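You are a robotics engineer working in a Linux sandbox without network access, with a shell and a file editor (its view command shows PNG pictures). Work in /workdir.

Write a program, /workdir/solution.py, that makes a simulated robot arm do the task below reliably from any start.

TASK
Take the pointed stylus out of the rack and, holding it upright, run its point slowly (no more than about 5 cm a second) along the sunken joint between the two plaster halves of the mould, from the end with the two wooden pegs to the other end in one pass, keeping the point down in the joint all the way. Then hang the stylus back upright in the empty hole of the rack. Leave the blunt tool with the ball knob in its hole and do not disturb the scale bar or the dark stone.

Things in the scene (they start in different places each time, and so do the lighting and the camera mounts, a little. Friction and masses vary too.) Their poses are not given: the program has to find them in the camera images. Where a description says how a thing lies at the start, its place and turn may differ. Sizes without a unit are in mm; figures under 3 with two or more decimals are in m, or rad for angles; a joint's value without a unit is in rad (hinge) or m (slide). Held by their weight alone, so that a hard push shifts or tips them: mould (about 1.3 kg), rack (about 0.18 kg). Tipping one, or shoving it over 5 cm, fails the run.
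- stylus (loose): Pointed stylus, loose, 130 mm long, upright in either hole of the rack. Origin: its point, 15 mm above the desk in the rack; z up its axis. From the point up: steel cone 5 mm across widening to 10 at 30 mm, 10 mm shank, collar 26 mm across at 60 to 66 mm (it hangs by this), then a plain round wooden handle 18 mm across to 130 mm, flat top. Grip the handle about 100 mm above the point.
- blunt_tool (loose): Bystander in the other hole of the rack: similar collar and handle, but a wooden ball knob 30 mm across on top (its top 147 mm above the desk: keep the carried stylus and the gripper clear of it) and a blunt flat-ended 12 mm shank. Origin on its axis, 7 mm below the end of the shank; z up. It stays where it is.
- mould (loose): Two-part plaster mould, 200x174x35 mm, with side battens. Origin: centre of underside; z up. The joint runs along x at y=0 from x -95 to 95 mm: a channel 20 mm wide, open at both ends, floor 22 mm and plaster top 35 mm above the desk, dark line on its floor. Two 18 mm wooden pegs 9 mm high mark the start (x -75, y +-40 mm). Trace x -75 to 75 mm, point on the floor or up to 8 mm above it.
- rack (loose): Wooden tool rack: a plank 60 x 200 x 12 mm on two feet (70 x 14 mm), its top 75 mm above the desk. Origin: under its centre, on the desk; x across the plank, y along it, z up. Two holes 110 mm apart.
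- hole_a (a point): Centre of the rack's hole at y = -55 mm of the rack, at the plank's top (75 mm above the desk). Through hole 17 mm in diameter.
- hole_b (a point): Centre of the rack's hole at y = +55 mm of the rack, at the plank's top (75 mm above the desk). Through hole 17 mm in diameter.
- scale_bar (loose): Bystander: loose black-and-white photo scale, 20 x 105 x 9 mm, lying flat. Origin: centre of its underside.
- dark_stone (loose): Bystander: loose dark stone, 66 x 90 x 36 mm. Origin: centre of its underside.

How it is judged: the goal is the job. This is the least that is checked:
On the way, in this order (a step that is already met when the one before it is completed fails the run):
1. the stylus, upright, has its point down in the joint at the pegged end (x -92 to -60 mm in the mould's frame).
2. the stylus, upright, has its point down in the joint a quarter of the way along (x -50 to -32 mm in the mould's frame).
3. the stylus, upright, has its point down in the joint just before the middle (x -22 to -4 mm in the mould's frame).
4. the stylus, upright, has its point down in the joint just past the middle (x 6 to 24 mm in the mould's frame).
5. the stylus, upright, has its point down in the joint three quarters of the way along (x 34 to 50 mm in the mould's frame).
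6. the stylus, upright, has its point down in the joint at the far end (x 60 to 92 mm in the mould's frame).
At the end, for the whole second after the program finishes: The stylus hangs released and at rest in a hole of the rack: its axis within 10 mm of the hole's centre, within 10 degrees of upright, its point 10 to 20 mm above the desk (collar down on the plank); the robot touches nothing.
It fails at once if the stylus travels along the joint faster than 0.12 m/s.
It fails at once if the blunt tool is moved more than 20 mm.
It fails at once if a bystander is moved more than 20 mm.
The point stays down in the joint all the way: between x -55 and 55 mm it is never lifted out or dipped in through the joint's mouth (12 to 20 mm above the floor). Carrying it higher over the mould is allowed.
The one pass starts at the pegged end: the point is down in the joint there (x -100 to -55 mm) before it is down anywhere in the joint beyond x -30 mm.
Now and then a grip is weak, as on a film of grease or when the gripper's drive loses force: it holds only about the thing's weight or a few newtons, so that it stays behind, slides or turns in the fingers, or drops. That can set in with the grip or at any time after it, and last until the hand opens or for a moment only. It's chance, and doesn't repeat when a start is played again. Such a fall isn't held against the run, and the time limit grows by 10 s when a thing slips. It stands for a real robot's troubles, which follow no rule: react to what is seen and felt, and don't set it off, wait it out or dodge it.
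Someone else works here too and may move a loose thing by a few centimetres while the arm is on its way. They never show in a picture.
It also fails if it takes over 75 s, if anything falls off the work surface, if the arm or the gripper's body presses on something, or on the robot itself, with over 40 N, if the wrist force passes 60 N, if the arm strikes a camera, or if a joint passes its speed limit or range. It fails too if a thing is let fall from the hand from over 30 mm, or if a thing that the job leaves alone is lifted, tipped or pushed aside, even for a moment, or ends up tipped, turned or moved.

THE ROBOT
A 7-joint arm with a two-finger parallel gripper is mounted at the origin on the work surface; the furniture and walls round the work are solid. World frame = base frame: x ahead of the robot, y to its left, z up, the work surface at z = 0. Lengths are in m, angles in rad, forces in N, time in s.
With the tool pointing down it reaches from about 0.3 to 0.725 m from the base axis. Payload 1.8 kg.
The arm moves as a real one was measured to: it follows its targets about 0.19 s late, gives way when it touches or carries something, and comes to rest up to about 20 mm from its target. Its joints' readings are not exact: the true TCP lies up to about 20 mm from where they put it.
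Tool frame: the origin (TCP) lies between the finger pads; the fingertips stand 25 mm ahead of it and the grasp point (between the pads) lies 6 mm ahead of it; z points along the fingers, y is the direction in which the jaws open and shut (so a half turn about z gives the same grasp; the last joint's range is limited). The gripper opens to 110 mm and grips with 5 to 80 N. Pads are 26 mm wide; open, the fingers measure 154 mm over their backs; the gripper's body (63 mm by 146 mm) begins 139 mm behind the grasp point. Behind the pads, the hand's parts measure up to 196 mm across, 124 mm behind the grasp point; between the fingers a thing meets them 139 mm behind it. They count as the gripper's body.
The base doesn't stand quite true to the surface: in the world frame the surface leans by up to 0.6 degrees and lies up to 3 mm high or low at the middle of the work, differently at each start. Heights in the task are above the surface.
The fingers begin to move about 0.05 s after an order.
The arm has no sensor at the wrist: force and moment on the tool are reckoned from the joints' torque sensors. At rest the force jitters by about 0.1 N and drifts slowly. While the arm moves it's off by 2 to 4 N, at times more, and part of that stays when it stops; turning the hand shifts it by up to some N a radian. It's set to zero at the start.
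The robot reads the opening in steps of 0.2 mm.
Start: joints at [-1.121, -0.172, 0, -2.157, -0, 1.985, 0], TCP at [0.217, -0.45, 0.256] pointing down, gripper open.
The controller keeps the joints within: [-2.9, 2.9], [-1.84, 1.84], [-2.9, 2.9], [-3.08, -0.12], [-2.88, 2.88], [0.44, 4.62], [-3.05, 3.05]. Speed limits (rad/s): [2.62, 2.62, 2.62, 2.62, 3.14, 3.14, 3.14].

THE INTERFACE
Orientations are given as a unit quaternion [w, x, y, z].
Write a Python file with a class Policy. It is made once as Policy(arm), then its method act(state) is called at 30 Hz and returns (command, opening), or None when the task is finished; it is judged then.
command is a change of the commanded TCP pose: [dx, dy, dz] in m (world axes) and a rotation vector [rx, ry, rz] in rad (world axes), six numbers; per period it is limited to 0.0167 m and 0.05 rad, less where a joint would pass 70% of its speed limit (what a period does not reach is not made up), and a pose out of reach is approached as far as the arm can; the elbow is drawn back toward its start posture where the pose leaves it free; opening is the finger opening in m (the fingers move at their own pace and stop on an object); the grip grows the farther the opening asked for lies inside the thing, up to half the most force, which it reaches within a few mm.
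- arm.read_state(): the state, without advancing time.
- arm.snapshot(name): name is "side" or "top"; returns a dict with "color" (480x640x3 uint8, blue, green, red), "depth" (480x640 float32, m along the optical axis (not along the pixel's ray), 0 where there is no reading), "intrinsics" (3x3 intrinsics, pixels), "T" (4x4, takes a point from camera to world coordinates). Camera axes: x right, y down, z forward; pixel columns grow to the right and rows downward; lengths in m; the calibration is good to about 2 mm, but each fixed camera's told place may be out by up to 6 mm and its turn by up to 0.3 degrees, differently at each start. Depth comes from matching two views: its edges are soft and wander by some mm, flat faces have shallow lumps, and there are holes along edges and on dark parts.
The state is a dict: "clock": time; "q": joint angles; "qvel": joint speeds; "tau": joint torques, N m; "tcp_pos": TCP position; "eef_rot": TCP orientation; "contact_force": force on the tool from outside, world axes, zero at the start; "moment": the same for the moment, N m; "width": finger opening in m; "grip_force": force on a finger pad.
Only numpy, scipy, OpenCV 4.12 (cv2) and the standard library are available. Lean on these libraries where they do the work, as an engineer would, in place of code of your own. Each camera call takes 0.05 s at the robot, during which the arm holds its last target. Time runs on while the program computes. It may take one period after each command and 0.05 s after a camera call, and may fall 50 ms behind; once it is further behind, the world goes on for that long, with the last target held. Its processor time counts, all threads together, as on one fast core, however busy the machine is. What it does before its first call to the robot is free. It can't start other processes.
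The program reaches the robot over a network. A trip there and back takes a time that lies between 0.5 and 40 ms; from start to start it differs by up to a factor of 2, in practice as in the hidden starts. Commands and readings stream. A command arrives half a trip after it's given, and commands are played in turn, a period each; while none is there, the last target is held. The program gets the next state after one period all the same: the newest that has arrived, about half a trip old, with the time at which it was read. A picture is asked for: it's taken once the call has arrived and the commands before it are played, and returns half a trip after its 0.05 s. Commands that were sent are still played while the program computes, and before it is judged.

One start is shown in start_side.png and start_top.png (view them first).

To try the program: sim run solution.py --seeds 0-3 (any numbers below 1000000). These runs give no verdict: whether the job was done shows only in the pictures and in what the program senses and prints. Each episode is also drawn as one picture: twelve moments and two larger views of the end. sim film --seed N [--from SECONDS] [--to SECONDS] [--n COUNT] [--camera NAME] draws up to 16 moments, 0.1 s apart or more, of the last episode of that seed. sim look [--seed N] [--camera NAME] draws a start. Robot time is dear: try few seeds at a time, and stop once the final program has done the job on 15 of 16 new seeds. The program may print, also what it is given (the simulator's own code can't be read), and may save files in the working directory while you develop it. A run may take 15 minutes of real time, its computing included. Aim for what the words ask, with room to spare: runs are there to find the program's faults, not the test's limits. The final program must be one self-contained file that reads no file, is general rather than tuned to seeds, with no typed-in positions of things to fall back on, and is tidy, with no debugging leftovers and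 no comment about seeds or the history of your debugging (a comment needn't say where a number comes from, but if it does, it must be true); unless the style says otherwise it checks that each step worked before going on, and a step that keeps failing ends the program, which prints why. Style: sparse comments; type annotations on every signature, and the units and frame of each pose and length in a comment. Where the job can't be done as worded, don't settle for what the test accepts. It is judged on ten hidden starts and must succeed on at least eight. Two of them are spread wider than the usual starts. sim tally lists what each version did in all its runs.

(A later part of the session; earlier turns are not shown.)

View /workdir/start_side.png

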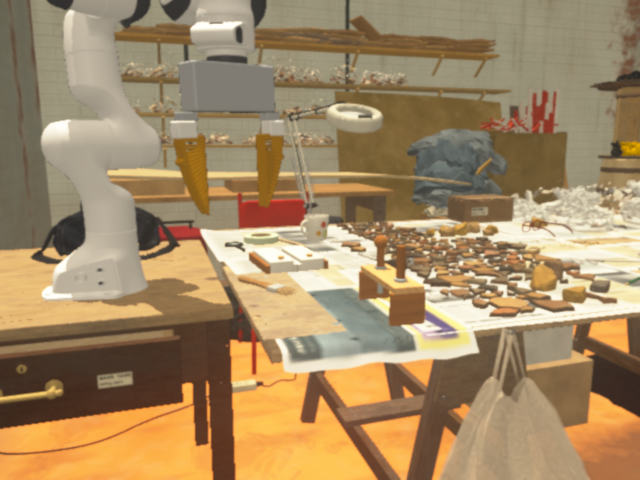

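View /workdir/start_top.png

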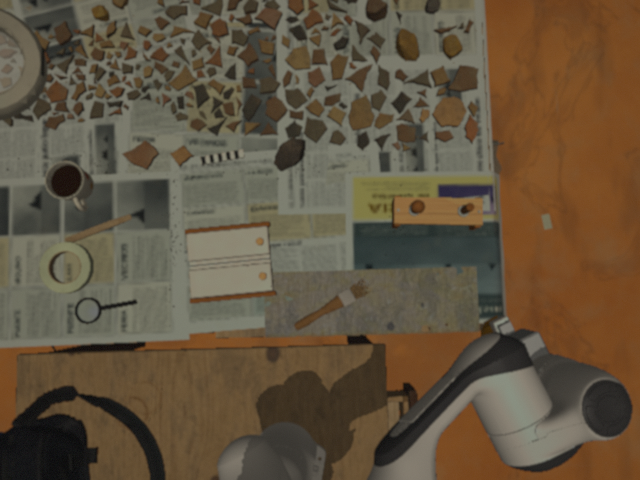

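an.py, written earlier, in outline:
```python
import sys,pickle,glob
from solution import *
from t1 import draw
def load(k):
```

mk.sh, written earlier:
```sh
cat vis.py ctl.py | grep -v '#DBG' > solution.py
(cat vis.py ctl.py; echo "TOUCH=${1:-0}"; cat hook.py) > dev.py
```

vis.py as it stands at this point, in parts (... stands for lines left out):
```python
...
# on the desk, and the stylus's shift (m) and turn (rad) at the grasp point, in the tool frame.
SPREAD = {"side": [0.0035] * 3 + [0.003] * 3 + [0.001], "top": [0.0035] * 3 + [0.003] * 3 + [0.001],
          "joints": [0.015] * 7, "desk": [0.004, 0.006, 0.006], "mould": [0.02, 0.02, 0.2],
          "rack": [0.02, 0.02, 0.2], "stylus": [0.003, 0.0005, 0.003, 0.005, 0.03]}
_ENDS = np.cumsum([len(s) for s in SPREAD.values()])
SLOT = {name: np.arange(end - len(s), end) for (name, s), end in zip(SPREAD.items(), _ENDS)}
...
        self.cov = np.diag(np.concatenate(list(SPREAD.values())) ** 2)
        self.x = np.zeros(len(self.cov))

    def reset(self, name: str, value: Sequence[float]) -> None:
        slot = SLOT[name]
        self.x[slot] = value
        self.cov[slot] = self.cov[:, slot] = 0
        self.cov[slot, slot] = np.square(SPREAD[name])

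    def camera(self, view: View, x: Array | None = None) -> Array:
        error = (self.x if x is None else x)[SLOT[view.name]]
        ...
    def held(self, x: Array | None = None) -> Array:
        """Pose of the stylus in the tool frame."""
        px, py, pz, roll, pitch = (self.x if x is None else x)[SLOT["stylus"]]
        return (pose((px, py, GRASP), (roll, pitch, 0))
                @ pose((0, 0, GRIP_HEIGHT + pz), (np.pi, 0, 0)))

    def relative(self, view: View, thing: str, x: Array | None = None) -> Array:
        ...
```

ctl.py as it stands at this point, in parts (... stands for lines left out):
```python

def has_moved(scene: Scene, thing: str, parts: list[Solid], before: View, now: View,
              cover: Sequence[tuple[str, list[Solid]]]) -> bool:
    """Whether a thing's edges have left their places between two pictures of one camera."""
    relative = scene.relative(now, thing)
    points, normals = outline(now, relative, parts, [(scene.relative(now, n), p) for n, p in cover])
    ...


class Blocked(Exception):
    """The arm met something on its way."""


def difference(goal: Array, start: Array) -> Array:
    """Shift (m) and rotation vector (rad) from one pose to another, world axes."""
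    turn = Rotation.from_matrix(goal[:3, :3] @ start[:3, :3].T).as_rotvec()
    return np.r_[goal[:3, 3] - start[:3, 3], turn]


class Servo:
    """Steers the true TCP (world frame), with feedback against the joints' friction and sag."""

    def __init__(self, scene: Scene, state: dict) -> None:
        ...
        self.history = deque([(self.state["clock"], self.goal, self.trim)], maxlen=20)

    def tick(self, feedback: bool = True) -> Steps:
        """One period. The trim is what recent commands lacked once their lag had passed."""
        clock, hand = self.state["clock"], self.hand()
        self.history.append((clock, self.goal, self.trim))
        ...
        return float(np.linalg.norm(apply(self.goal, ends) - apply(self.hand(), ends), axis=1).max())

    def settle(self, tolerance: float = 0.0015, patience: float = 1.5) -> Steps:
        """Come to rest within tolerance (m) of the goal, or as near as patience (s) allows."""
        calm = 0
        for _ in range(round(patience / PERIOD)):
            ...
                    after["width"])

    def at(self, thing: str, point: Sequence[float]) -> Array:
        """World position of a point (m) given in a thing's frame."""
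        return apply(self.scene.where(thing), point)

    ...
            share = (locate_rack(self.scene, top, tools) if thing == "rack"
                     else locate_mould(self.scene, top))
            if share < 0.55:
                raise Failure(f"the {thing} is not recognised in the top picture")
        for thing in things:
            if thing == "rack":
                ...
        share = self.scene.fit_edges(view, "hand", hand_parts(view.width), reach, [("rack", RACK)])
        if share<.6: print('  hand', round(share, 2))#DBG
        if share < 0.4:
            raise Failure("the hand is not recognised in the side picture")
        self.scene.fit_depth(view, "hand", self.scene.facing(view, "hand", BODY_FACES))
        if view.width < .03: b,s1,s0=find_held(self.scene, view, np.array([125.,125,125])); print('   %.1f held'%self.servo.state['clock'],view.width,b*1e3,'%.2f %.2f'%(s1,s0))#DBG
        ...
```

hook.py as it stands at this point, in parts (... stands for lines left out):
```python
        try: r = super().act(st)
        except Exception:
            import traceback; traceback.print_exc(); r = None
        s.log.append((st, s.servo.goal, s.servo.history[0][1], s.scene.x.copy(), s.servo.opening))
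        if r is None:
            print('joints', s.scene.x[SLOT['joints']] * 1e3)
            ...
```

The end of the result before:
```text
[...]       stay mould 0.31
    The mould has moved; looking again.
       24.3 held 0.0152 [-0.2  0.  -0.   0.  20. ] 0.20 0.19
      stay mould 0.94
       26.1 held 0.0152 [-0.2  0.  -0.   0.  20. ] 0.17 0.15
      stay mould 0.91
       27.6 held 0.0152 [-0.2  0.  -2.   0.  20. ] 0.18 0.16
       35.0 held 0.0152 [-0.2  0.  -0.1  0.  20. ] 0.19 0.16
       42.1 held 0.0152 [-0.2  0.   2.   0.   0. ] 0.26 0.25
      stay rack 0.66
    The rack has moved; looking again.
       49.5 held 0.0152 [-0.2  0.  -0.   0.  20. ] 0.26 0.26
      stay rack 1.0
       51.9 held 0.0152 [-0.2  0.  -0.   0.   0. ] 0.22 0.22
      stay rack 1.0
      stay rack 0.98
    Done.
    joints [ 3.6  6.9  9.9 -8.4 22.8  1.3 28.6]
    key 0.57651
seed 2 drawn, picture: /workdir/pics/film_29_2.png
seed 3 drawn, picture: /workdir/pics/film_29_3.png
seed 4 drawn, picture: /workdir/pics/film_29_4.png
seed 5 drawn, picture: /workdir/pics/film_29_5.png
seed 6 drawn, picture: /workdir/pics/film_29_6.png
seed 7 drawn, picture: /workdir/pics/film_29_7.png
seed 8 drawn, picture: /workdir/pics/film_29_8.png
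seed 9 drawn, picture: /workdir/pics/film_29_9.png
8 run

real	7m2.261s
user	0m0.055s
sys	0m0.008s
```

```bash
cd /workdir; python3 an.py 0.57831 0.84290; cat > rk.py <<'E'
from an import *
import copy
for k in sys.argv[1:]:
    log,V=load(k);print(k);base=None;o=[]
    for t,v,x in V:
        if v.name!='side': continue
        sc=Scene();sc.x=x.copy() if t>.5 else V[3][2].copy();sc.cov*=1e-6;sc.reset('rack',sc.x[SLOT['rack']])
        sc.fit_edges(v,'rack',RACK,0,[('hand',hand_parts(v.width))],.05);p=sc.x[SLOT['rack']]
        sc.x[:]=V[3][2];sc.cov=Scene().cov*1e-6;sc.reset('rack',sc.x[SLOT['rack']]);sc.fit_edges(v,'rack',RACK,0,[('hand',hand_parts(v.width))],.05);p=sc.x[SLOT['rack']]
        base=p if base is None else base;o.append('%.0f:%s'%(t,(p-base)*1e3))
    print(' '.join(o))
E
python3 rk.py 0.57831 0.57651 0.54363 0.68434
```

View /workdir/a.png

View /workdir/b.png

```text
0.57831
0:[0. 0. 0.] 1:[-0.  -0.   0.1] 5:[-0.7 -1.  -1.5] 5:[-0.8 -1.1 -1.7] 8:[-0.8 -1.   0.1] 9:[-0.8 -1.  -1.2] 13:[ 1.5 -0.8 -7.3] 18:[ 1.6 -0.3 -7.2] 21:[ 1.6 -0.3 -7.4] 26:[ 1.6 -0.4 -6.9] 29:[ 1.6 -0.3 -7.1] 31:[ 1.6 -0.3 -7.3] 39:[ 1.6 -0.3 -7.2] 46:[ 1.3 -1.  -7.7] 49:[ 1.6 -0.3 -7.2] 54:[ 1.2 -1.  -7.8] 56:[ 1.  -1.3 -8. ] 61:[ 0.9 -1.5 -8.7]
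0.57651
0:[0. 0. 0.] 0:[ 0.  -0.1  0.1] 4:[-0.  -0.   0.7] 4:[ 0.1  0.1 -0.4] 6:[ 0.1  0.  -0.3] 9:[-0.2 -0.   3.2] 13:[ 1.5  0.  -7.7] 17:[ 1.3  0.2 -2.9] 20:[ 1.3  0.2 -3.1] 24:[ 1.3  0.2 -2.7] 26:[ 1.3  0.2 -3.3] 28:[ 1.3  0.2 -2.9] 35:[ 1.3  0.2 -2.7] 42:[ 1.4  0.2 -3.6] 45:[ 1.3  0.2 -3.4] 50:[ 1.3  0.2 -3.6] 52:[ 1.3  0.1 -3. ] 57:[ 1.1 -0.1 -2. ]
0.54363
0:[0. 0. 0.] 1:[-0.  -0.1  0.1] 5:[-0.2 -0.5 -0.5] 5:[-0.2 -0.5 -1. ] 7:[-0.1 -0.6  0.4] 9:[-0.1 -0.5 -0.3] 13:[  1.   -0.3 -13.3] 17:[  1.2  -0.1 -11.3] 20:[  1.2  -0.1 -11.3] 24:[  1.2  -0.1 -11.3] 26:[  1.2  -0.1 -11.4] 28:[  1.1  -0.2 -11.5] 35:[  1.2  -0.1 -11.2] 42:[  1.1  -0.3 -12.8] 45:[  1.   -0.5 -12.9] 50:[  1.   -0.5 -12.8]
0.68434
0:[0. 0. 0.] 1:[-0.  -0.1 -0.1] 3:[-0.  -0.1 -0.5] 3:[-0.1 -0.2 -0.5] 5:[-0.2 -0.4 -1. ] 6:[-0.2 -0.4 -1.8] 10:[ 0.4 -0.3 -3.1] 14:[ 0.3 -0.2 -2.2] 16:[ 0.4 -0.1 -2.2] 17:[ 0.4 -0.2 -2.3] 25:[ 0.4 -0.1 -2.7] 31:[ 0.3 -0.5 -3.1] 33:[ 0.2 -0.6 -3.2] 39:[ 0.3 -0.4 -3.6]
```

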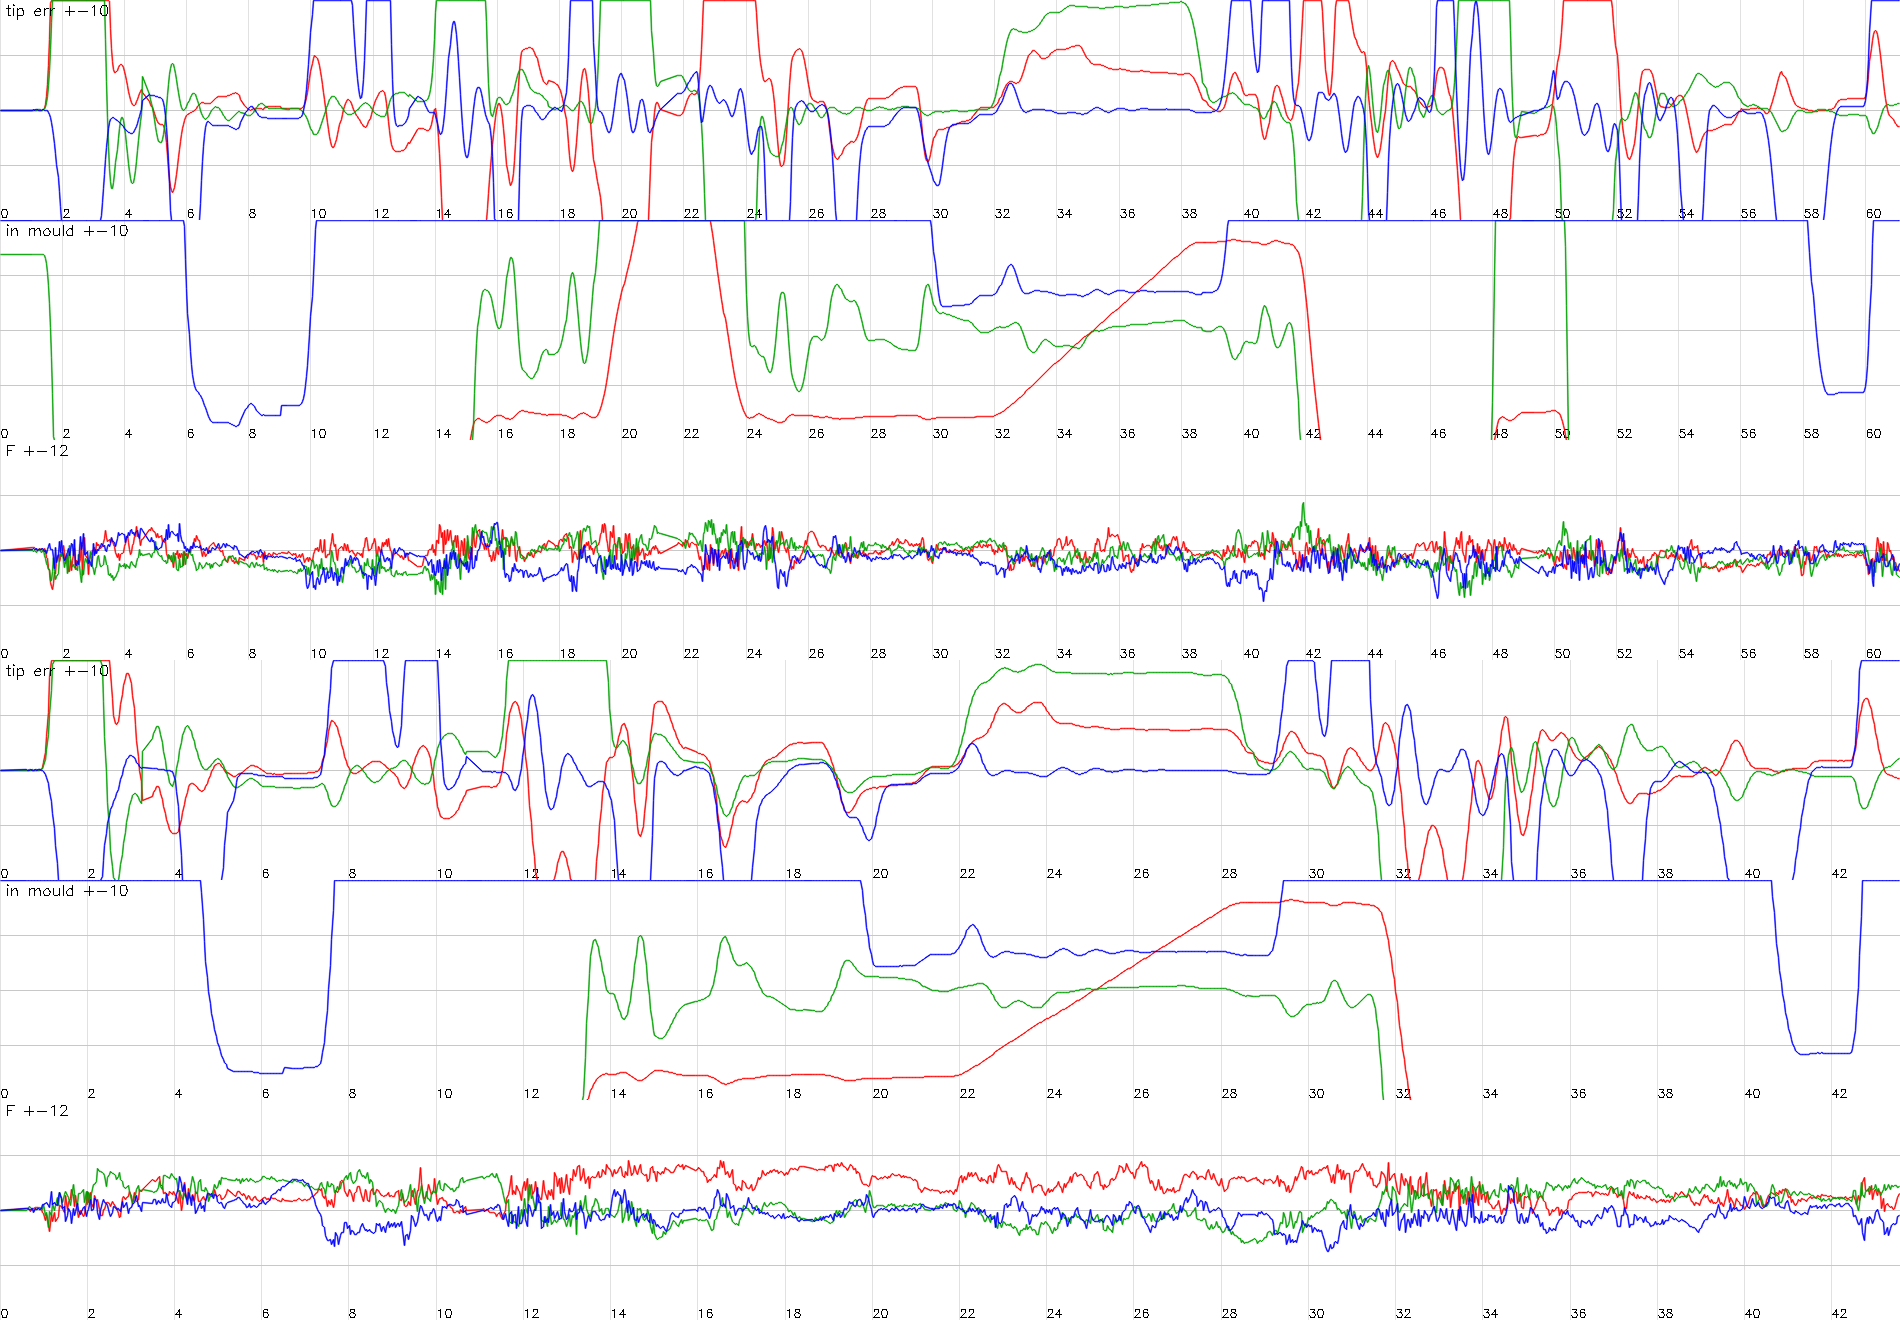

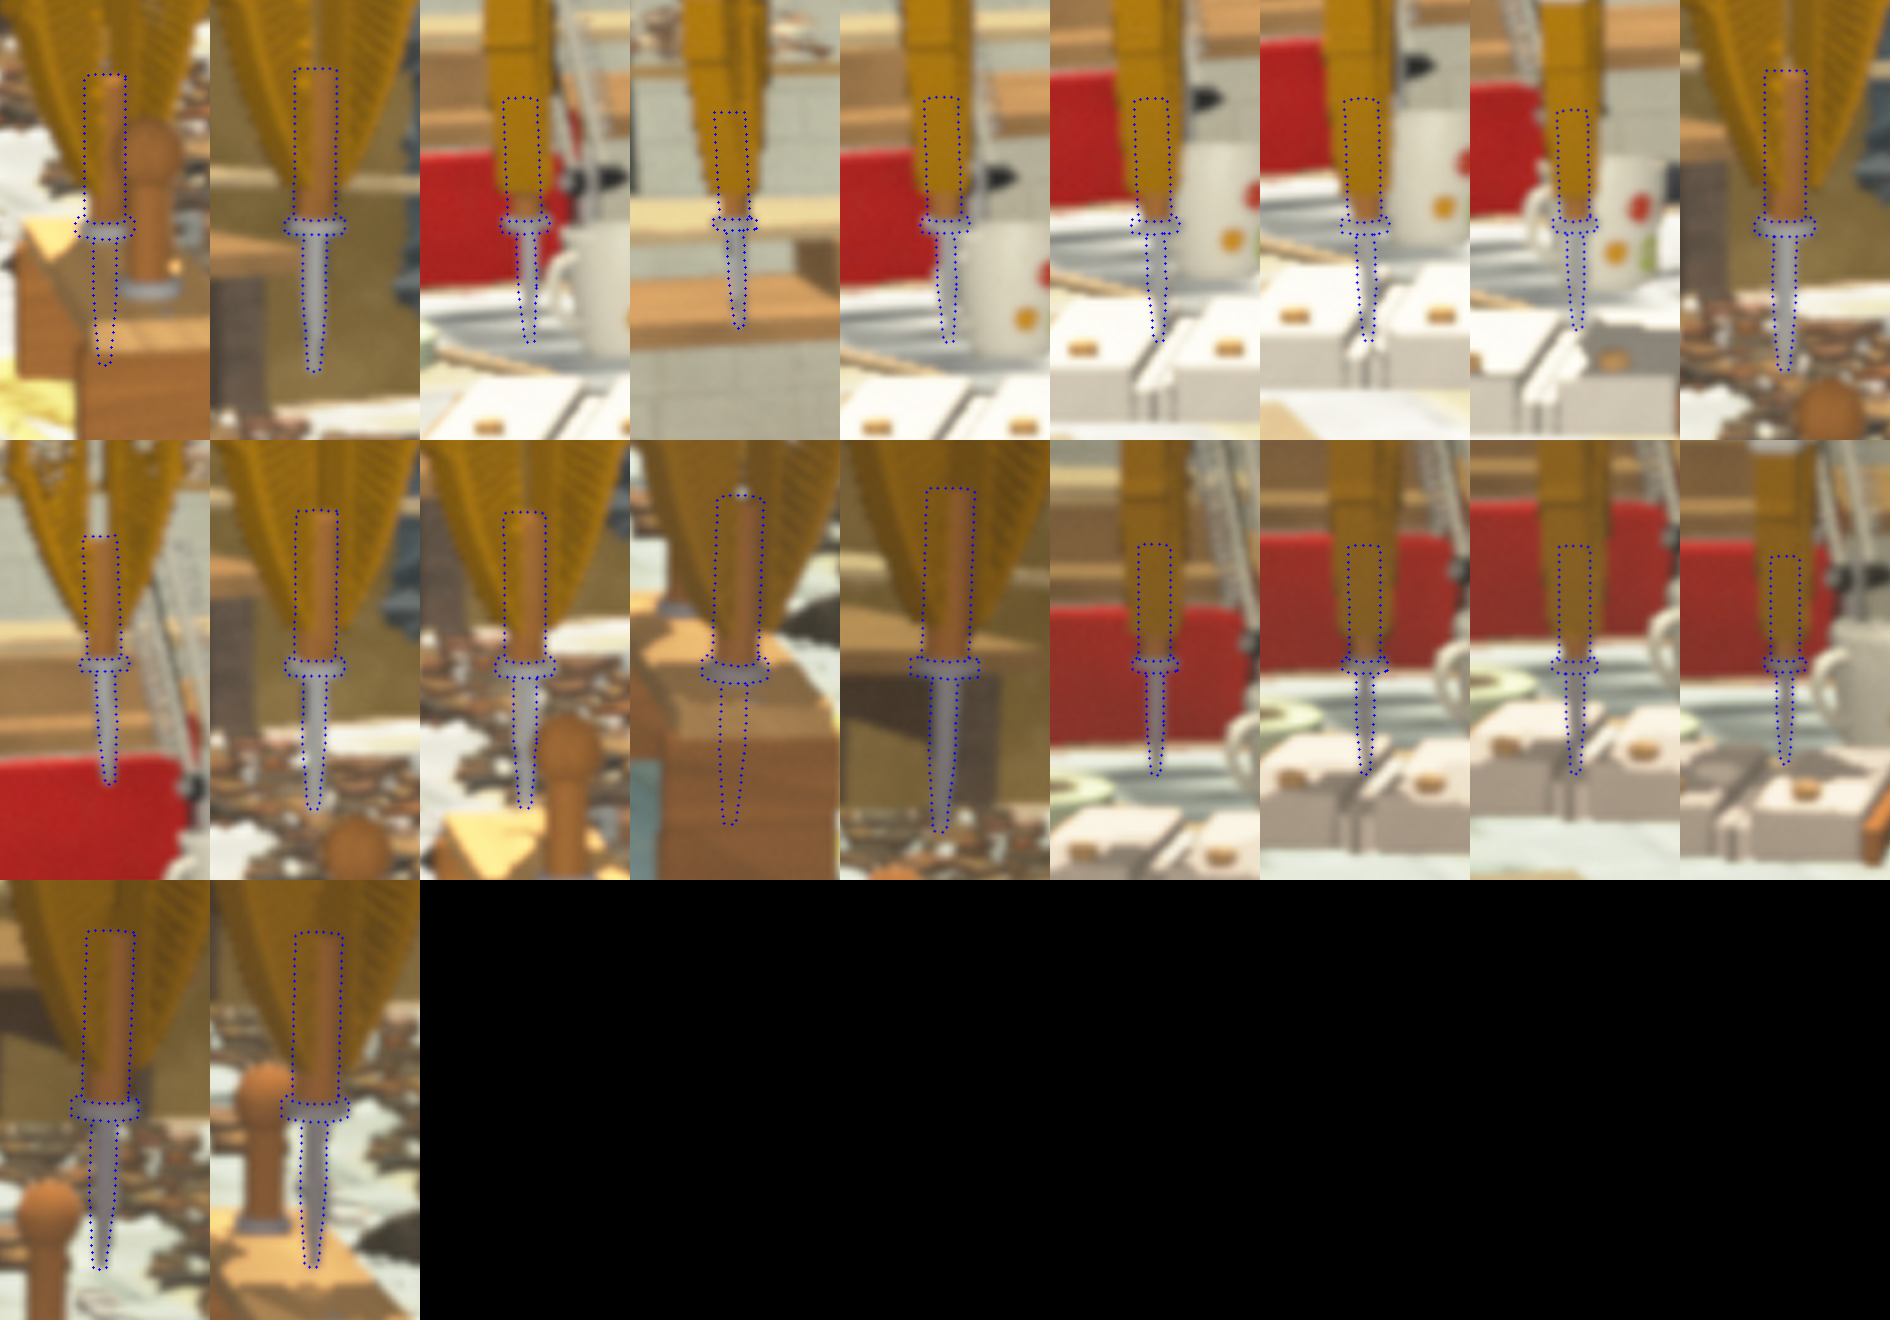

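```bash
cd /workdir; python3 - <<'E'
s=open('vis.py').read()
s=s.replace('''        return (pose((px, py, GRASP), (roll, pitch, 0))
                @ pose((0, 0, GRIP_HEIGHT + pz), (np.pi, 0, 0)))''','''        return (pose((0, py, GRASP), (roll, pitch, 0))
                @ pose((px, 0, GRIP_HEIGHT + pz), (np.pi, 0, 0)))''')
s=s.replace('''    def reset(self, name: str, value: Sequence[float]) -> None:
        slot = SLOT[name]
        self.x[slot] = value
        self.cov[slot] = self.cov[:, slot] = 0
        self.cov[slot, slot] = np.square(SPREAD[name])
''','''    def reset(self, name: str, value: Sequence[float], doubt: float = 1.0) -> None:
        slot = SLOT[name]
        self.x[slot] = value
        self.cov[slot] = self.cov[:, slot] = 0
        self.cov[slot, slot] = np.square(SPREAD[name]) * doubt ** 2
''')
s=s.replace('"stylus": [0.003, 0.0005, 0.003, 0.005, 0.03]','"stylus": [0.001, 0.0002, 0.0005, 0.002, 0.012]')
open('vis.py','w').write(s)
E
cat > ctl.py <<'E'


def has_moved(scene: Scene, thing: str, parts: list[Solid], before: View, now: View,
              cover: Sequence[tuple[str, list[Solid]]]) -> bool:
    """Whether a thing's edges have left their places between two pictures of one camera."""
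    relative = scene.relative(now, thing)
    points, normals = outline(now, relative, parts, [(scene.relative(now, n), p) for n, p in cover])
    pixels = now.project(apply(relative, points))
    old, weight = nearest_edges(before, pixels, normals)
    new, _ = nearest_edges(now, pixels, normals)
    share = np.average(abs(new - old) < 0.5, weights=weight ** 2 * (abs(old) < 1.5) + 1e-9)
    print('  stay', thing, round(share, 2))#DBG
    return bool(share < 0.68)


def stands_in_hole(scene: Scene, view: View) -> bool:
    """Whether the side camera's depth shows the stylus's handle upright over its hole."""
    handle = apply(scene.relative(view, "rack"), patch([0], [HOLE[1]], np.arange(0.1, 0.14, 0.002)))
    pixels = view.project(handle)
    hits = [abs(view.depth_at(pixels + (k, 0)) - handle[:, 2]) < 0.03 for k in (-1, 0, 1)]
    return bool(np.any(hits, axis=0).mean() > 0.6)


def find_held(scene: Scene, view: View, shifts: Sequence[float]) -> tuple[Array, bool]:
    """Search for the stylus slid, turned and shifted sideways (shifts, m) between the pads.

    Returns its unknowns where its steel shows best, and whether that is clearly a new place.
    """
    now = scene.x[SLOT["stylus"]]
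    points, normals = outline(view, scene.relative(view, "stylus"), STYLUS[:2])
    slides = np.arange(-0.018, 0.047, 0.002) - now[2]
    turns = np.arange(-0.5, 0.51, 0.02)
    moved = points + patch([0], [0], -slides)[:, None]
    hand = scene.relative(view, "hand")

    def unlike_steel(pixels: Array) -> Array:
        gap = view.sample(pixels) - 130
        distance = np.linalg.norm(gap - 0.7 * gap.mean(-1, keepdims=True), axis=-1)
        return distance / (distance + 25)

    scores = np.zeros((len(shifts), len(turns), len(slides)))
    for i, j in np.ndindex(scores.shape[:2]):
        x = scene.x.copy()
        x[SLOT["stylus"]] += (shifts[i], 0, 0, 0, turns[j])
        pixels = view.project(apply(hand @ scene.held(x), moved))
        scores[i, j] = (unlike_steel(pixels + 1.3 * normals) - unlike_steel(pixels - normals)).mean(1)
    i, j, k = np.unravel_index(scores.argmax(), scores.shape)
    near = scores[:, abs(turns) < 0.05][..., abs(slides) < 0.0035].max(initial=0)
    print('   held', view.width, now * 1e3, shifts[i], turns[j].round(2), slides[k].round(4), '%.2f %.2f' % (scores.max(), near))#DBG
    return (now + (shifts[i], 0, slides[k], 0, turns[j]),
            bool(scores.max() > max(0.1, 1.15 * near)))


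#FALLEN


# ---------------------------------------------------------------- motion

PERIOD = 1 / 30  # s
LAGS = (0.15, 0.25, 0.33)  # s, spread of the delay from a command to the readings
POINT = (0, 0, GRASP + GRIP_HEIGHT)  # m, tool frame: the point of a stylus held as planned
GAIN = np.repeat((0.25, 0.0), 3)
TRIM_RATE = np.repeat((0.3, 0.04), 3)
TRIM_LIMIT = np.repeat((0.025, 0.06), 3)  # m, rad
OPEN, SHUT, EMPTY = 0.056, 0.005, 0.008  # m, finger openings
Steps = Generator[tuple[Array, float], None, Any]


class Blocked(Exception):
    """The arm met something on its way."""


class Lost(Exception):
    """The stylus has left the fingers."""


def difference(goal: Array, start: Array) -> Array:
    """Shift (m) and rotation vector (rad) from one pose to another, world axes."""
    turn = Rotation.from_matrix(goal[:3, :3] @ start[:3, :3].T).as_rotvec()
    return np.r_[goal[:3, 3] - start[:3, 3], turn]


def displaced(start: Array, change: Array) -> Array:
    """A pose shifted (m) and turned (rad) in place, world axes."""
    out = pose(start[:3, 3] + change[:3], change[3:])
    out[:3, :3] = out[:3, :3] @ start[:3, :3]
    return out


def downward(position: Array, yaw: float) -> Array:
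    """World pose at position (m) with z pointing down and x at the heading yaw (rad)."""
    return pose(position, yaw * UP) @ pose(turn=(np.pi, 0, 0))


def at_height(frame: Array, height: float) -> Array:
    """A world pose moved to a height (m)."""
    return pose((height - frame[2, 3]) * UP) @ frame


def heading(vector: Array) -> float:
    return float(np.arctan2(vector[1], vector[0]))


def wrapped(angle: float, period: float = 2 * np.pi) -> float:
    return (angle + period / 2) % period - period / 2


class Servo:
    """Steers the true TCP (world frame), with feedback against the joints' friction and sag."""

    def __init__(self, scene: Scene, state: dict) -> None:
        self.scene, self.state = scene, state
        self.sent = forward(state["q"])
        self.focus = pose(POINT)  # tool frame: the place whose position the feedback holds
        self.trim = np.zeros(6)
        self.opening = OPEN
        self.gripping = False
        self.stop()

    def hand(self) -> Array:
        return self.scene.where("hand", self.state["q"])

    def stop(self) -> None:
        self.goal = self.hand()
        self.history = deque([(self.state["clock"], self.goal, self.trim)], maxlen=20)

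    def tick(self, feedback: bool = True) -> Steps:
        """One period. The trim is what recent commands lacked once their lag had passed."""
        if self.gripping and self.state["width"] < EMPTY:
            self.gripping = False
            raise Lost
        clock, hand = self.state["clock"], self.hand() @ self.focus
        self.history.append((clock, self.goal, self.trim))
        times = [entry[0] for entry in self.history]
        past = [self.history[max(0, bisect(times, clock - lag) - 1)] for lag in LAGS]
        error = np.mean([difference(goal @ self.focus, hand) for _, goal, _ in past], 0)
        if feedback:
            lack = error + np.mean([trim for _, _, trim in past], 0)
            self.trim = np.clip(self.trim + TRIM_RATE * (lack - self.trim), -TRIM_LIMIT, TRIM_LIMIT)
        wanted = displaced(self.goal @ self.focus, self.trim + GAIN * error)
        step = difference(wanted @ np.linalg.inv(hand) @ forward(self.state["q"]), self.sent)
        step /= max(1, np.linalg.norm(step[:3]) / 0.015, np.linalg.norm(step[3:]) / 0.045)
        self.sent = displaced(self.sent, step)
        yield step, self.opening

    def wait(self, seconds: float) -> Steps:
        for _ in range(round(seconds / PERIOD)):
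            yield from self.tick(feedback=False)

    def follow(self, legs: Sequence[tuple[Array, float]], guard: float = 20.0) -> Steps:
        """Straight legs, each (world pose, top speed in m/s), with rounded corners.

        A push of guard (N) stops the arm and raises Blocked.
        """
        start = previous = self.goal
        changes, shares, begin = [], [], 0
        for goal, speed in legs:
            change, previous = difference(goal, previous), goal
            seconds = max(np.linalg.norm(change[:3]) / speed, np.linalg.norm(change[3:]) / 1.1)
            cruise = int(seconds / PERIOD) + 1
            ramp = np.hanning(min(20, 8 + cruise // 2))
            rate = np.r_[np.zeros(begin), np.convolve(np.ones(cruise), ramp)]
            changes.append(change)
            shares.append(np.cumsum(rate) / rate.sum())
            begin += cruise + len(ramp) // 4
        force = self.state["contact_force"]
        for count in range(max(map(len, shares))):
            self.goal = start
            for change, share in zip(changes, shares):
                self.goal = displaced(self.goal, change * share[min(count, len(share) - 1)])
            yield from self.tick()
            if np.linalg.norm(self.state["contact_force"] - force) > guard:
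                self.stop()
                raise Blocked

    def move(self, goal: Array, speed: float, guard: float = 20.0) -> Steps:
        """Go straight to a world pose at up to speed (m/s); guard in N."""
        yield from self.follow([(goal, speed)], guard)

    def rise(self, by: float, speed: float) -> Steps:
        """Go straight up by a length (m) at up to speed (m/s)."""
        yield from self.move(pose(by * UP) @ self.goal, speed)

    def travel(self, goal: Array, height: float) -> Steps:
        """Go to a world pose, crossing over with the TCP at height (m)."""
        legs = [(goal, 0.2)]
        if np.linalg.norm(goal[:2, 3] - self.goal[:2, 3]) > 0.03:
            legs.insert(0, (at_height(goal, max(height, goal[2, 3])), 0.3))
            if self.goal[2, 3] < height - 0.005:
                legs.insert(0, (at_height(self.goal, height), 0.2))
        yield from self.follow(legs)

    def miss(self) -> float:
        """Distance (m) of the focus, or of a place halfway to the TCP, from its goal."""
        places = np.outer((0.5, 1), self.focus[:3, 3])
        return float(np.linalg.norm(apply(self.goal, places) - apply(self.hand(), places), axis=1).max())

    def settle(self, tolerance: float, patience: float = 1.2) -> Steps:
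        """Come to rest within tolerance (m) of the goal, or as near as patience (s) allows."""
        calm = 0
        for _ in range(round(patience / PERIOD)):
            calm = calm + 1 if self.miss() < tolerance else 0
            if calm >= 5:
                return
            yield from self.tick()
        if self.miss() > 3 * tolerance + 0.002:
            self.stop()
            raise Blocked


# ---------------------------------------------------------------- the job

CARRY = 0.175 + POINT[2]  # m, TCP height in transit: the point clears the blunt tool
TRACE_HEIGHT = FLOOR + 0.0035  # m, mould frame
TRACE_END = 0.079  # m, mould frame, either side of the middle
TRACE_SPEED = 0.03  # m/s
TOUCH = 7.0  # N, a change of force that means contact
SETBACKS = 6
SHAPES = {"mould": MOULD, "rack": RACK}


class Moved(Exception):
    """The thing named is no longer where it was found."""


class Policy:
    def __init__(self, arm: Any) -> None:
        self.arm = arm
        self.scene = Scene()
        self.servo: Servo | None = None
        self.reference: dict[str, View] = {}  # side picture from when each thing was located
        self.first_top: View | None = None
        self.stylus = "in rack"  # or "held", "held badly", "missing"
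        self.traced = False
        self.steps = self.job()

    def act(self, state: dict) -> tuple[Array, float] | None:
        self.servo = self.servo or Servo(self.scene, state)
        self.servo.state = state
        try:
            return next(self.steps, None)
        except Failure as reason:
            print(f"Stopped: {reason}.")
            return None

    def job(self) -> Steps:
        self.locate(["rack", "mould"])
        self.see_hand(16)
        self.servo.stop()
        yield from self.servo.wait(PERIOD)
        stale = None
        setbacks = 0
        while not (self.traced and self.stylus == "in rack"):
            step = {"in rack": self.take, "held": self.hang if self.traced else self.trace,
                    "held badly": self.hang, "missing": self.retrieve}[self.stylus]
            print('%.1f' % self.servo.state['clock'], step.__name__)#DBG
            try:
                if stale:
                    yield from self.stand_aside(stale)
                    self.locate([stale])
                    stale = None
                yield from step()
                if self.stylus in ("in rack", "held") or step == self.retrieve:
                    continue
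                trouble = f"the stylus is {self.stylus}"
            except Lost:
                self.stylus, trouble = "missing", "the stylus left the fingers"
            except Moved as thing:
                stale, trouble = str(thing), f"the {thing} has moved"
            except Blocked:
                stale, trouble = "mould" if step == self.trace else "rack", "the arm is held up"
            print(f"{self.servo.state['clock']:.1f} s, {step.__name__}: {trouble}.")
            setbacks += 1
            if setbacks > SETBACKS:
                raise Failure(f"too many setbacks, the last in {step.__name__}: {trouble}")
        print("Done: the joint is traced and the stylus hangs in the rack.")

    # Seeing

    def look(self, name: str) -> View:
        before = self.arm.read_state()
        picture = self.arm.snapshot(name)
        after = self.arm.read_state()
        return View(name, picture["color"].astype(np.float32), picture["depth"],
                    picture["intrinsics"], picture["T"], (before["q"] + 2 * after["q"]) / 3,
                    after["width"])

    def locate(self, things: Sequence[str]) -> None:
        """Find things afresh; the top camera must have a free view of them."""
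        scene, top, side = self.scene, self.look("top"), self.look("side")
        tools = HUNG_STYLUS if self.first_top is None else []
        if self.first_top is None:
            self.first_top = top
            scene.fit_depth(top, "desk", REACH, 0.0005)
        for thing in things:
            share = locate_rack(scene, top, tools) if thing == "rack" else locate_mould(scene, top)
            print('  located', thing, round(share, 2), scene.x[SLOT[thing]] * 1e3)#DBG
            if share < 0.55:
                raise Failure(f"the {thing} is not recognised in the top picture")
            if thing == "rack":
                scene.fit_edges(side, "rack", RACK + tools, 8 if tools else 1)
                scene.fit_depth(side, "rack", scene.facing(side, "rack", FOOT_FACES))
            else:
                scene.fit_edges(side, "mould", MOULD, 2, [("rack", RACK)])
            self.reference[thing] = side

    def see_hand(self, reach: int = 4) -> View:
        """Refine the joints' errors from a side picture; the hand is sought up to reach pixels off."""
        for _ in range(3):
            view = self.look("side")
            before = self.scene.x.copy(), self.scene.cov.copy()
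            if self.scene.fit_edges(view, "hand", hand_parts(view.width), reach) > 0.45:
                self.scene.fit_depth(view, "hand", self.scene.facing(view, "hand", BODY_FACES))
                return view
            self.scene.x, self.scene.cov = before
            reach = 16
        raise Failure("the hand is not recognised in the side picture")

    def see_stylus(self, view: View, shifts: Sequence[float] = (0,)) -> bool:
        """Measure the stylus's place in the fingers; returns whether it has slipped."""
        found, slipped = find_held(self.scene, view, shifts)
        if slipped or len(shifts) > 1:
            self.scene.reset("stylus", found, 4)
        else:
            self.scene.reset("stylus", self.scene.x[SLOT["stylus"]])
        self.scene.fit_edges(view, "stylus", STYLUS[:2], 0, [("rack", RACK)], 0.25)
        self.servo.focus = pose(self.scene.held()[:3, 3])
        return slipped

    def expect(self, thing: str, view: View) -> None:
        """Raise Moved unless the side picture shows the thing where it was."""
        cover = [("hand", hand_parts(view.width)), ("stylus", STYLUS)]
        if thing == "mould":
            cover.append(("rack", RACK))
        if has_moved(self.scene, thing, SHAPES[thing], self.reference[thing], view, cover):
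            raise Moved(thing)

    # Poses

    def at(self, thing: str, point: Sequence[float]) -> Array:
        """World position of a point (m) given in a thing's frame."""
        return apply(self.scene.where(thing), point)

    def upright(self, thing: str, point: Sequence[float], yaw: float) -> Array:
        """World pose of the TCP, heading yaw, that stands the stylus on a thing's point (m)."""
        return pose(self.at(thing, point), yaw * UP) @ np.linalg.inv(self.scene.held())

    def side_on(self, place: Array) -> float:
        """Heading (rad) of the tool's x that turns the jaws' axis to the side camera at place (m)."""
        return heading(place - self.reference["rack"].told[:3, 3]) - np.pi / 2

    # Steps

    def withdraw(self) -> Steps:
        """Straight up to the carrying height, slowly at first, and with the hand pointing down."""
        servo = self.servo
        start = servo.goal
        height = max(CARRY, start[2, 3])
        clear = min(height, max(start[2, 3], 0.2))
        level = downward(at_height(start, height)[:3, 3], heading(np.cross(start[:3, 1], -UP)))
        yield from servo.follow([(at_height(start, clear), 0.08), (at_height(start, height), 0.2),
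                                 (level, 0.2)])

    def stand_aside(self, thing: str) -> Steps:
        """Swing the arm out of the top camera's view of a thing."""
        yield from self.withdraw()
        bearing = heading(self.at(thing, (0, 0, 0))) + 0.55
        aside = self.servo.goal.copy()
        aside[:2, 3] = 0.45 * np.cos(bearing), 0.45 * np.sin(bearing)
        yield from self.servo.move(aside, 0.3)
        yield from self.servo.wait(0.2)

    def grip(self, stylus: Array) -> Steps:
        """Shut the fingers on the handle of the stylus, which is at this world pose."""
        servo = self.servo
        servo.opening = SHUT
        yield from servo.wait(0.6)
        if not EMPTY < servo.state["width"] < 0.021:
            servo.opening = OPEN
            yield from servo.wait(0.5)
            raise Lost
        servo.gripping = True
        held = np.linalg.inv(servo.hand() @ pose((0, 0, GRASP))) @ stylus
        pitch = float(np.arctan2(-held[0, 2], -held[2, 2]))
        shift, _, length = apply(pose(turn=(0, -pitch, 0)), held[:3, 3])
        self.scene.reset("stylus", (shift, 0, length - GRIP_HEIGHT, 0, pitch))

    def take(self) -> Steps:
        servo = self.servo
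        servo.opening, servo.focus = OPEN, pose(POINT)
        yaw = self.side_on(self.at("rack", HOLE)) - 1.05

        def over(lift: float) -> Array:
            return downward(self.at("rack", (0, HOLE[1], HANG + POINT[2] + lift)), yaw)

        yield from servo.travel(over(0.08), 0.21)
        yield from servo.settle(0.005)
        self.expect("rack", self.see_hand(8))
        # The grip is reached from below, so that the joints do not reverse inside the hole.
        yield from servo.move(over(-0.005), 0.1, 10)
        yield from servo.settle(0.003)
        self.expect("rack", self.see_hand())
        yield from servo.move(over(-0.001), 0.01)
        yield from servo.settle(0.002, 0.7)
        yield from self.grip(self.scene.where("rack") @ pose((0, HOLE[1], HANG)))
        self.stylus = "held"
        yield from servo.follow([(over(0.008), 0.015), (over(0.08), 0.07)])
        yield from servo.settle(0.004)
        if self.see_stylus(self.see_hand()):
            self.stylus = "held badly"

    def trace(self) -> Steps:
        servo = self.servo
        # With the jaws along the joint, drag on the point cannot turn the stylus between the pads.
        yaw = wrapped(self.scene.x[SLOT["mould"]][2] - np.pi / 2 + 0.3, np.pi) - 0.3

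        def over(x: float, z: float) -> Array:
            return self.upright("mould", (x, 0, z), yaw)

        yield from servo.travel(over(-TRACE_END, 0.09), CARRY)
        yield from servo.settle(0.004)
        view = self.see_hand()
        self.expect("mould", view)
        self.see_stylus(view)
        _, _, slide, _, turn = self.scene.x[SLOT["stylus"]]
        if slide > 0.02 or abs(turn) > 0.25:
            self.stylus = "held badly"
            return
        yield from servo.move(over(-TRACE_END, PLASTER + 0.015), 0.06, TOUCH)
        self.expect("mould", self.look("side"))
        yield from servo.move(over(-TRACE_END, TRACE_HEIGHT), 0.025, TOUCH)
        yield from servo.settle(0.002)
        self.expect("mould", self.see_hand())
        for lift in (0, 0.002, 0.004):
            try:
                yield from servo.move(over(TRACE_END, TRACE_HEIGHT + lift), TRACE_SPEED, TOUCH + 1)
                break
            except Blocked:
                print("The point drags; easing off the floor.")
                yield from servo.rise(0.002, 0.01)
        else:
            raise Failure("the point is stuck in the joint")
        yield from servo.settle(0.003)
        self.traced = True
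        yield from servo.rise(0.05, 0.07)
        self.locate(["rack"])

    def hang(self) -> Steps:
        servo = self.servo
        hole = self.at("rack", HOLE)
        turn = self.scene.x[SLOT["stylus"]][4]
        yaw = self.side_on(hole) - 0.45
        if abs(turn) > 0.6:
            # The leaning hand stays on the robot's side of the rack, away from the blunt tool.
            away = np.sign(np.cross(hole, hole - self.at("rack", (0, 0, 0)))[2])
            yaw = heading(hole) + (-0.9 if turn < 0 else np.pi - 0.9) * away

        def over(z: float) -> Array:
            return self.upright("rack", (0, HOLE[1], z), yaw)

        if abs(turn) > 0.6:
            above = at_height(over(0), CARRY)[:3, 3]
            halfway = (heading(servo.goal[:3, 0]) + yaw) / 2
            yield from servo.follow([(downward((above + servo.goal[:3, 3]) / 2, halfway), 0.3),
                                     (downward(above, yaw), 0.3), (at_height(over(0), CARRY), 0.2)])
        if np.linalg.norm((over(0) - servo.goal)[:2, 3]) > 0.03 or abs(turn) > 0.6:
            yield from servo.travel(over(0.125), CARRY)
        else:
            yield from servo.move(over(HOLE[2] + 0.025), 0.1)
        yield from servo.settle(0.004)
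        view = self.see_hand()
        self.expect("rack", view)
        self.see_stylus(view)
        yield from servo.follow([(over(HOLE[2] + 0.02), 0.06), (over(HANG + 0.0005), 0.045)], TOUCH)
        yield from servo.settle(0.002, 0.5)
        servo.gripping, servo.opening, self.stylus = False, OPEN, "missing"
        yield from servo.wait(0.5)
        yield from servo.rise(0.09, 0.12)
        if abs(turn) > 0.6:
            yield from self.withdraw()
        yield from servo.wait(0.2)
        if stands_in_hole(self.scene, self.look("side")):
            self.stylus = "in rack"

    def retrieve(self) -> Steps:
        servo = self.servo
        servo.gripping, servo.opening, servo.focus = False, OPEN, pose()
        yield from servo.wait(0.5)
        if stands_in_hole(self.scene, self.look("side")):
            self.stylus = "in rack"
            return
        yield from self.stand_aside("mould")
        self.locate(["rack"])
        self.look("top"); self.look("top"); self.look("side")
        raise Failure("todo")
E
sed -i 's/TOUCH=${1:-0}/FAULT=${1:-None}/' mk.sh
python3 - <<'E'
s=open('hook.py').read()
a=s.index('    def touch');b=s.index('    def act')
s=s[:a]+s[b:]
s=s.replace("        s.log.append(","""        if FAULT and r is not None:
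            s.key = getattr(s, 'key', None) or int(abs(s.views[0][1].told[0, 3]) * 1e7)
            if s.servo.gripping and not hasattr(s, 't0'): s.t0 = st['clock']; s.f = FAULT(np.random.default_rng(s.key)); print('FAULT', s.f)
            if hasattr(s, 't0') and s.f[0] < st['clock'] - s.t0 < s.f[0] + s.f[1] and s.servo.gripping: r = r[0], s.f[2]
        s.log.append(""")
s=s.replace("s.servo.history[0][1]","s.servo.history[max(0,len(s.servo.history)-9)][1]")
open('hook.py','w').write(s)
E
sh mk.sh 'lambda r:(r.uniform(3.6,6),.5,.024)'; sim run dev.py --seeds 10-13
```

```text
seed 10: ran (19.4 s, 0.95 s of it while the program computed)
  peaks (forces smoothed over 0.04 s; joint_speed as a share of its limit): {'wrist_N': 2.76, 'joint_speed': 0.28}
  printed:
      located rack 0.92 [ 557.3 -182.6 6136.2]
      located mould 0.9 [ 455.2  211.1 1222.7]
    0.9 take
      stay rack 0.95
      stay rack 0.96
    FAULT (5.021519378205254, 0.5, 0.024)
       held 0.0152 [ -0.6   0.   -1.    0.  -14.1] 0 0.0 0.001 0.23 0.23
    10.8 trace
      stay mould 0.75
       held 0.0054 [ -0.4  -0.   -0.9   0.  -12.6] 0 -0.04 0.0169 0.01 0.00
    14.0 s, trace: the stylus left the fingers.
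    14.0 retrieve
      located rack 0.93 [ 554.8 -181.4 6138.3]
    Stopped: todo.
    joints [ 5.4  2.7  5.6 -9.7 22.   0.9 23.4]
    key 0.72819
seed 11: ran (18.18 s, 1.04 s of it while the program computed)
  peaks (forces smoothed over 0.04 s; joint_speed as a share of its limit): {'wrist_N': 2.71, 'joint_speed': 0.34}
  printed:
      located rack 0.83 [ 568.  -285.7 2916.7]
      located mould 0.85 [ 450.4   57.4 1100.5]
    0.9 take
      stay rack 1.0
      stay rack 1.0
    FAULT (4.273645980136351, 0.5, 0.024)
       held 0.0152 [-0.4  0.  -1.6  0.   2.6] 0 0.02 0.0016 0.15 0.15
    10.5 trace
    13.0 s, trace: the stylus left the fingers.
    13.0 retrieve
      located rack 0.85 [ 575.  -284.6 2920.4]
    Stopped: todo.
    joints [ 7.7  4.   3.2 -4.2 22.  -1.6 25.1]
    key 0.46219
seed 12: ran (17.33 s, 0.95 s of it while the program computed)
  peaks (forces smoothed over 0.04 s; joint_speed as a share of its limit): {'wrist_N': 2.93, 'joint_speed': 0.29}
  printed:
      located rack 0.85 [ 484.8 -322.5 2911.9]
      located mould 0.93 [ 458.4  153.5 1245.7]
    0.9 take
      stay rack 0.97
      stay rack 0.95
    FAULT (3.8858406414777336, 0.5, 0.024)
       held 0.0152 [-1.1  0.  -1.2  0.  -5.8] 0 0.0 0.0012 0.25 0.25
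    10.1 trace
    12.1 s, trace: the stylus left the fingers.
    12.1 retrieve
      located rack 0.89 [ 484.5 -324.4 2911. ]
    Stopped: todo.
    joints [  6.   -1.7   3.6 -13.   27.2  -3.4  25.6]
    key 0.45996
seed 13: ran (17.81 s, 1.18 s of it while the program computed)
  peaks (forces smoothed over 0.04 s; joint_speed as a share of its limit): {'wrist_N': 2.76, 'joint_speed': 0.29}; upsets: ['mould was moved 32 mm at 14.3 s']
  printed:
      located rack 0.86 [ 595.7 -285.4 2843.3]
      located mould 0.94 [ 527.6   93.3 1328.2]
    1.0 take
      stay rack 0.96
      stay rack 0.97
    FAULT (3.657491357079745, 0.5, 0.024)
       held 0.0152 [-0.1  0.  -1.3  0.  -3.7] 0 -0.02 0.0013 0.27 0.27
    10.5 trace
    12.3 s, trace: the stylus left the fingers.
    12.3 retrieve
      located rack 0.83 [ 593.7 -286.3 2844.3]
    Stopped: todo.
    joints [ 6.3  7.   4.4 -0.5 26.1 -2.2 27. ]
    key 0.82430
seed 10 drawn, picture: /workdir/pics/film_33_10.png
seed 11 drawn, picture: /workdir/pics/film_33_11.png
seed 12 drawn, picture: /workdir/pics/film_33_12.png
seed 13 drawn, picture: /workdir/pics/film_33_13.png
4 run
```

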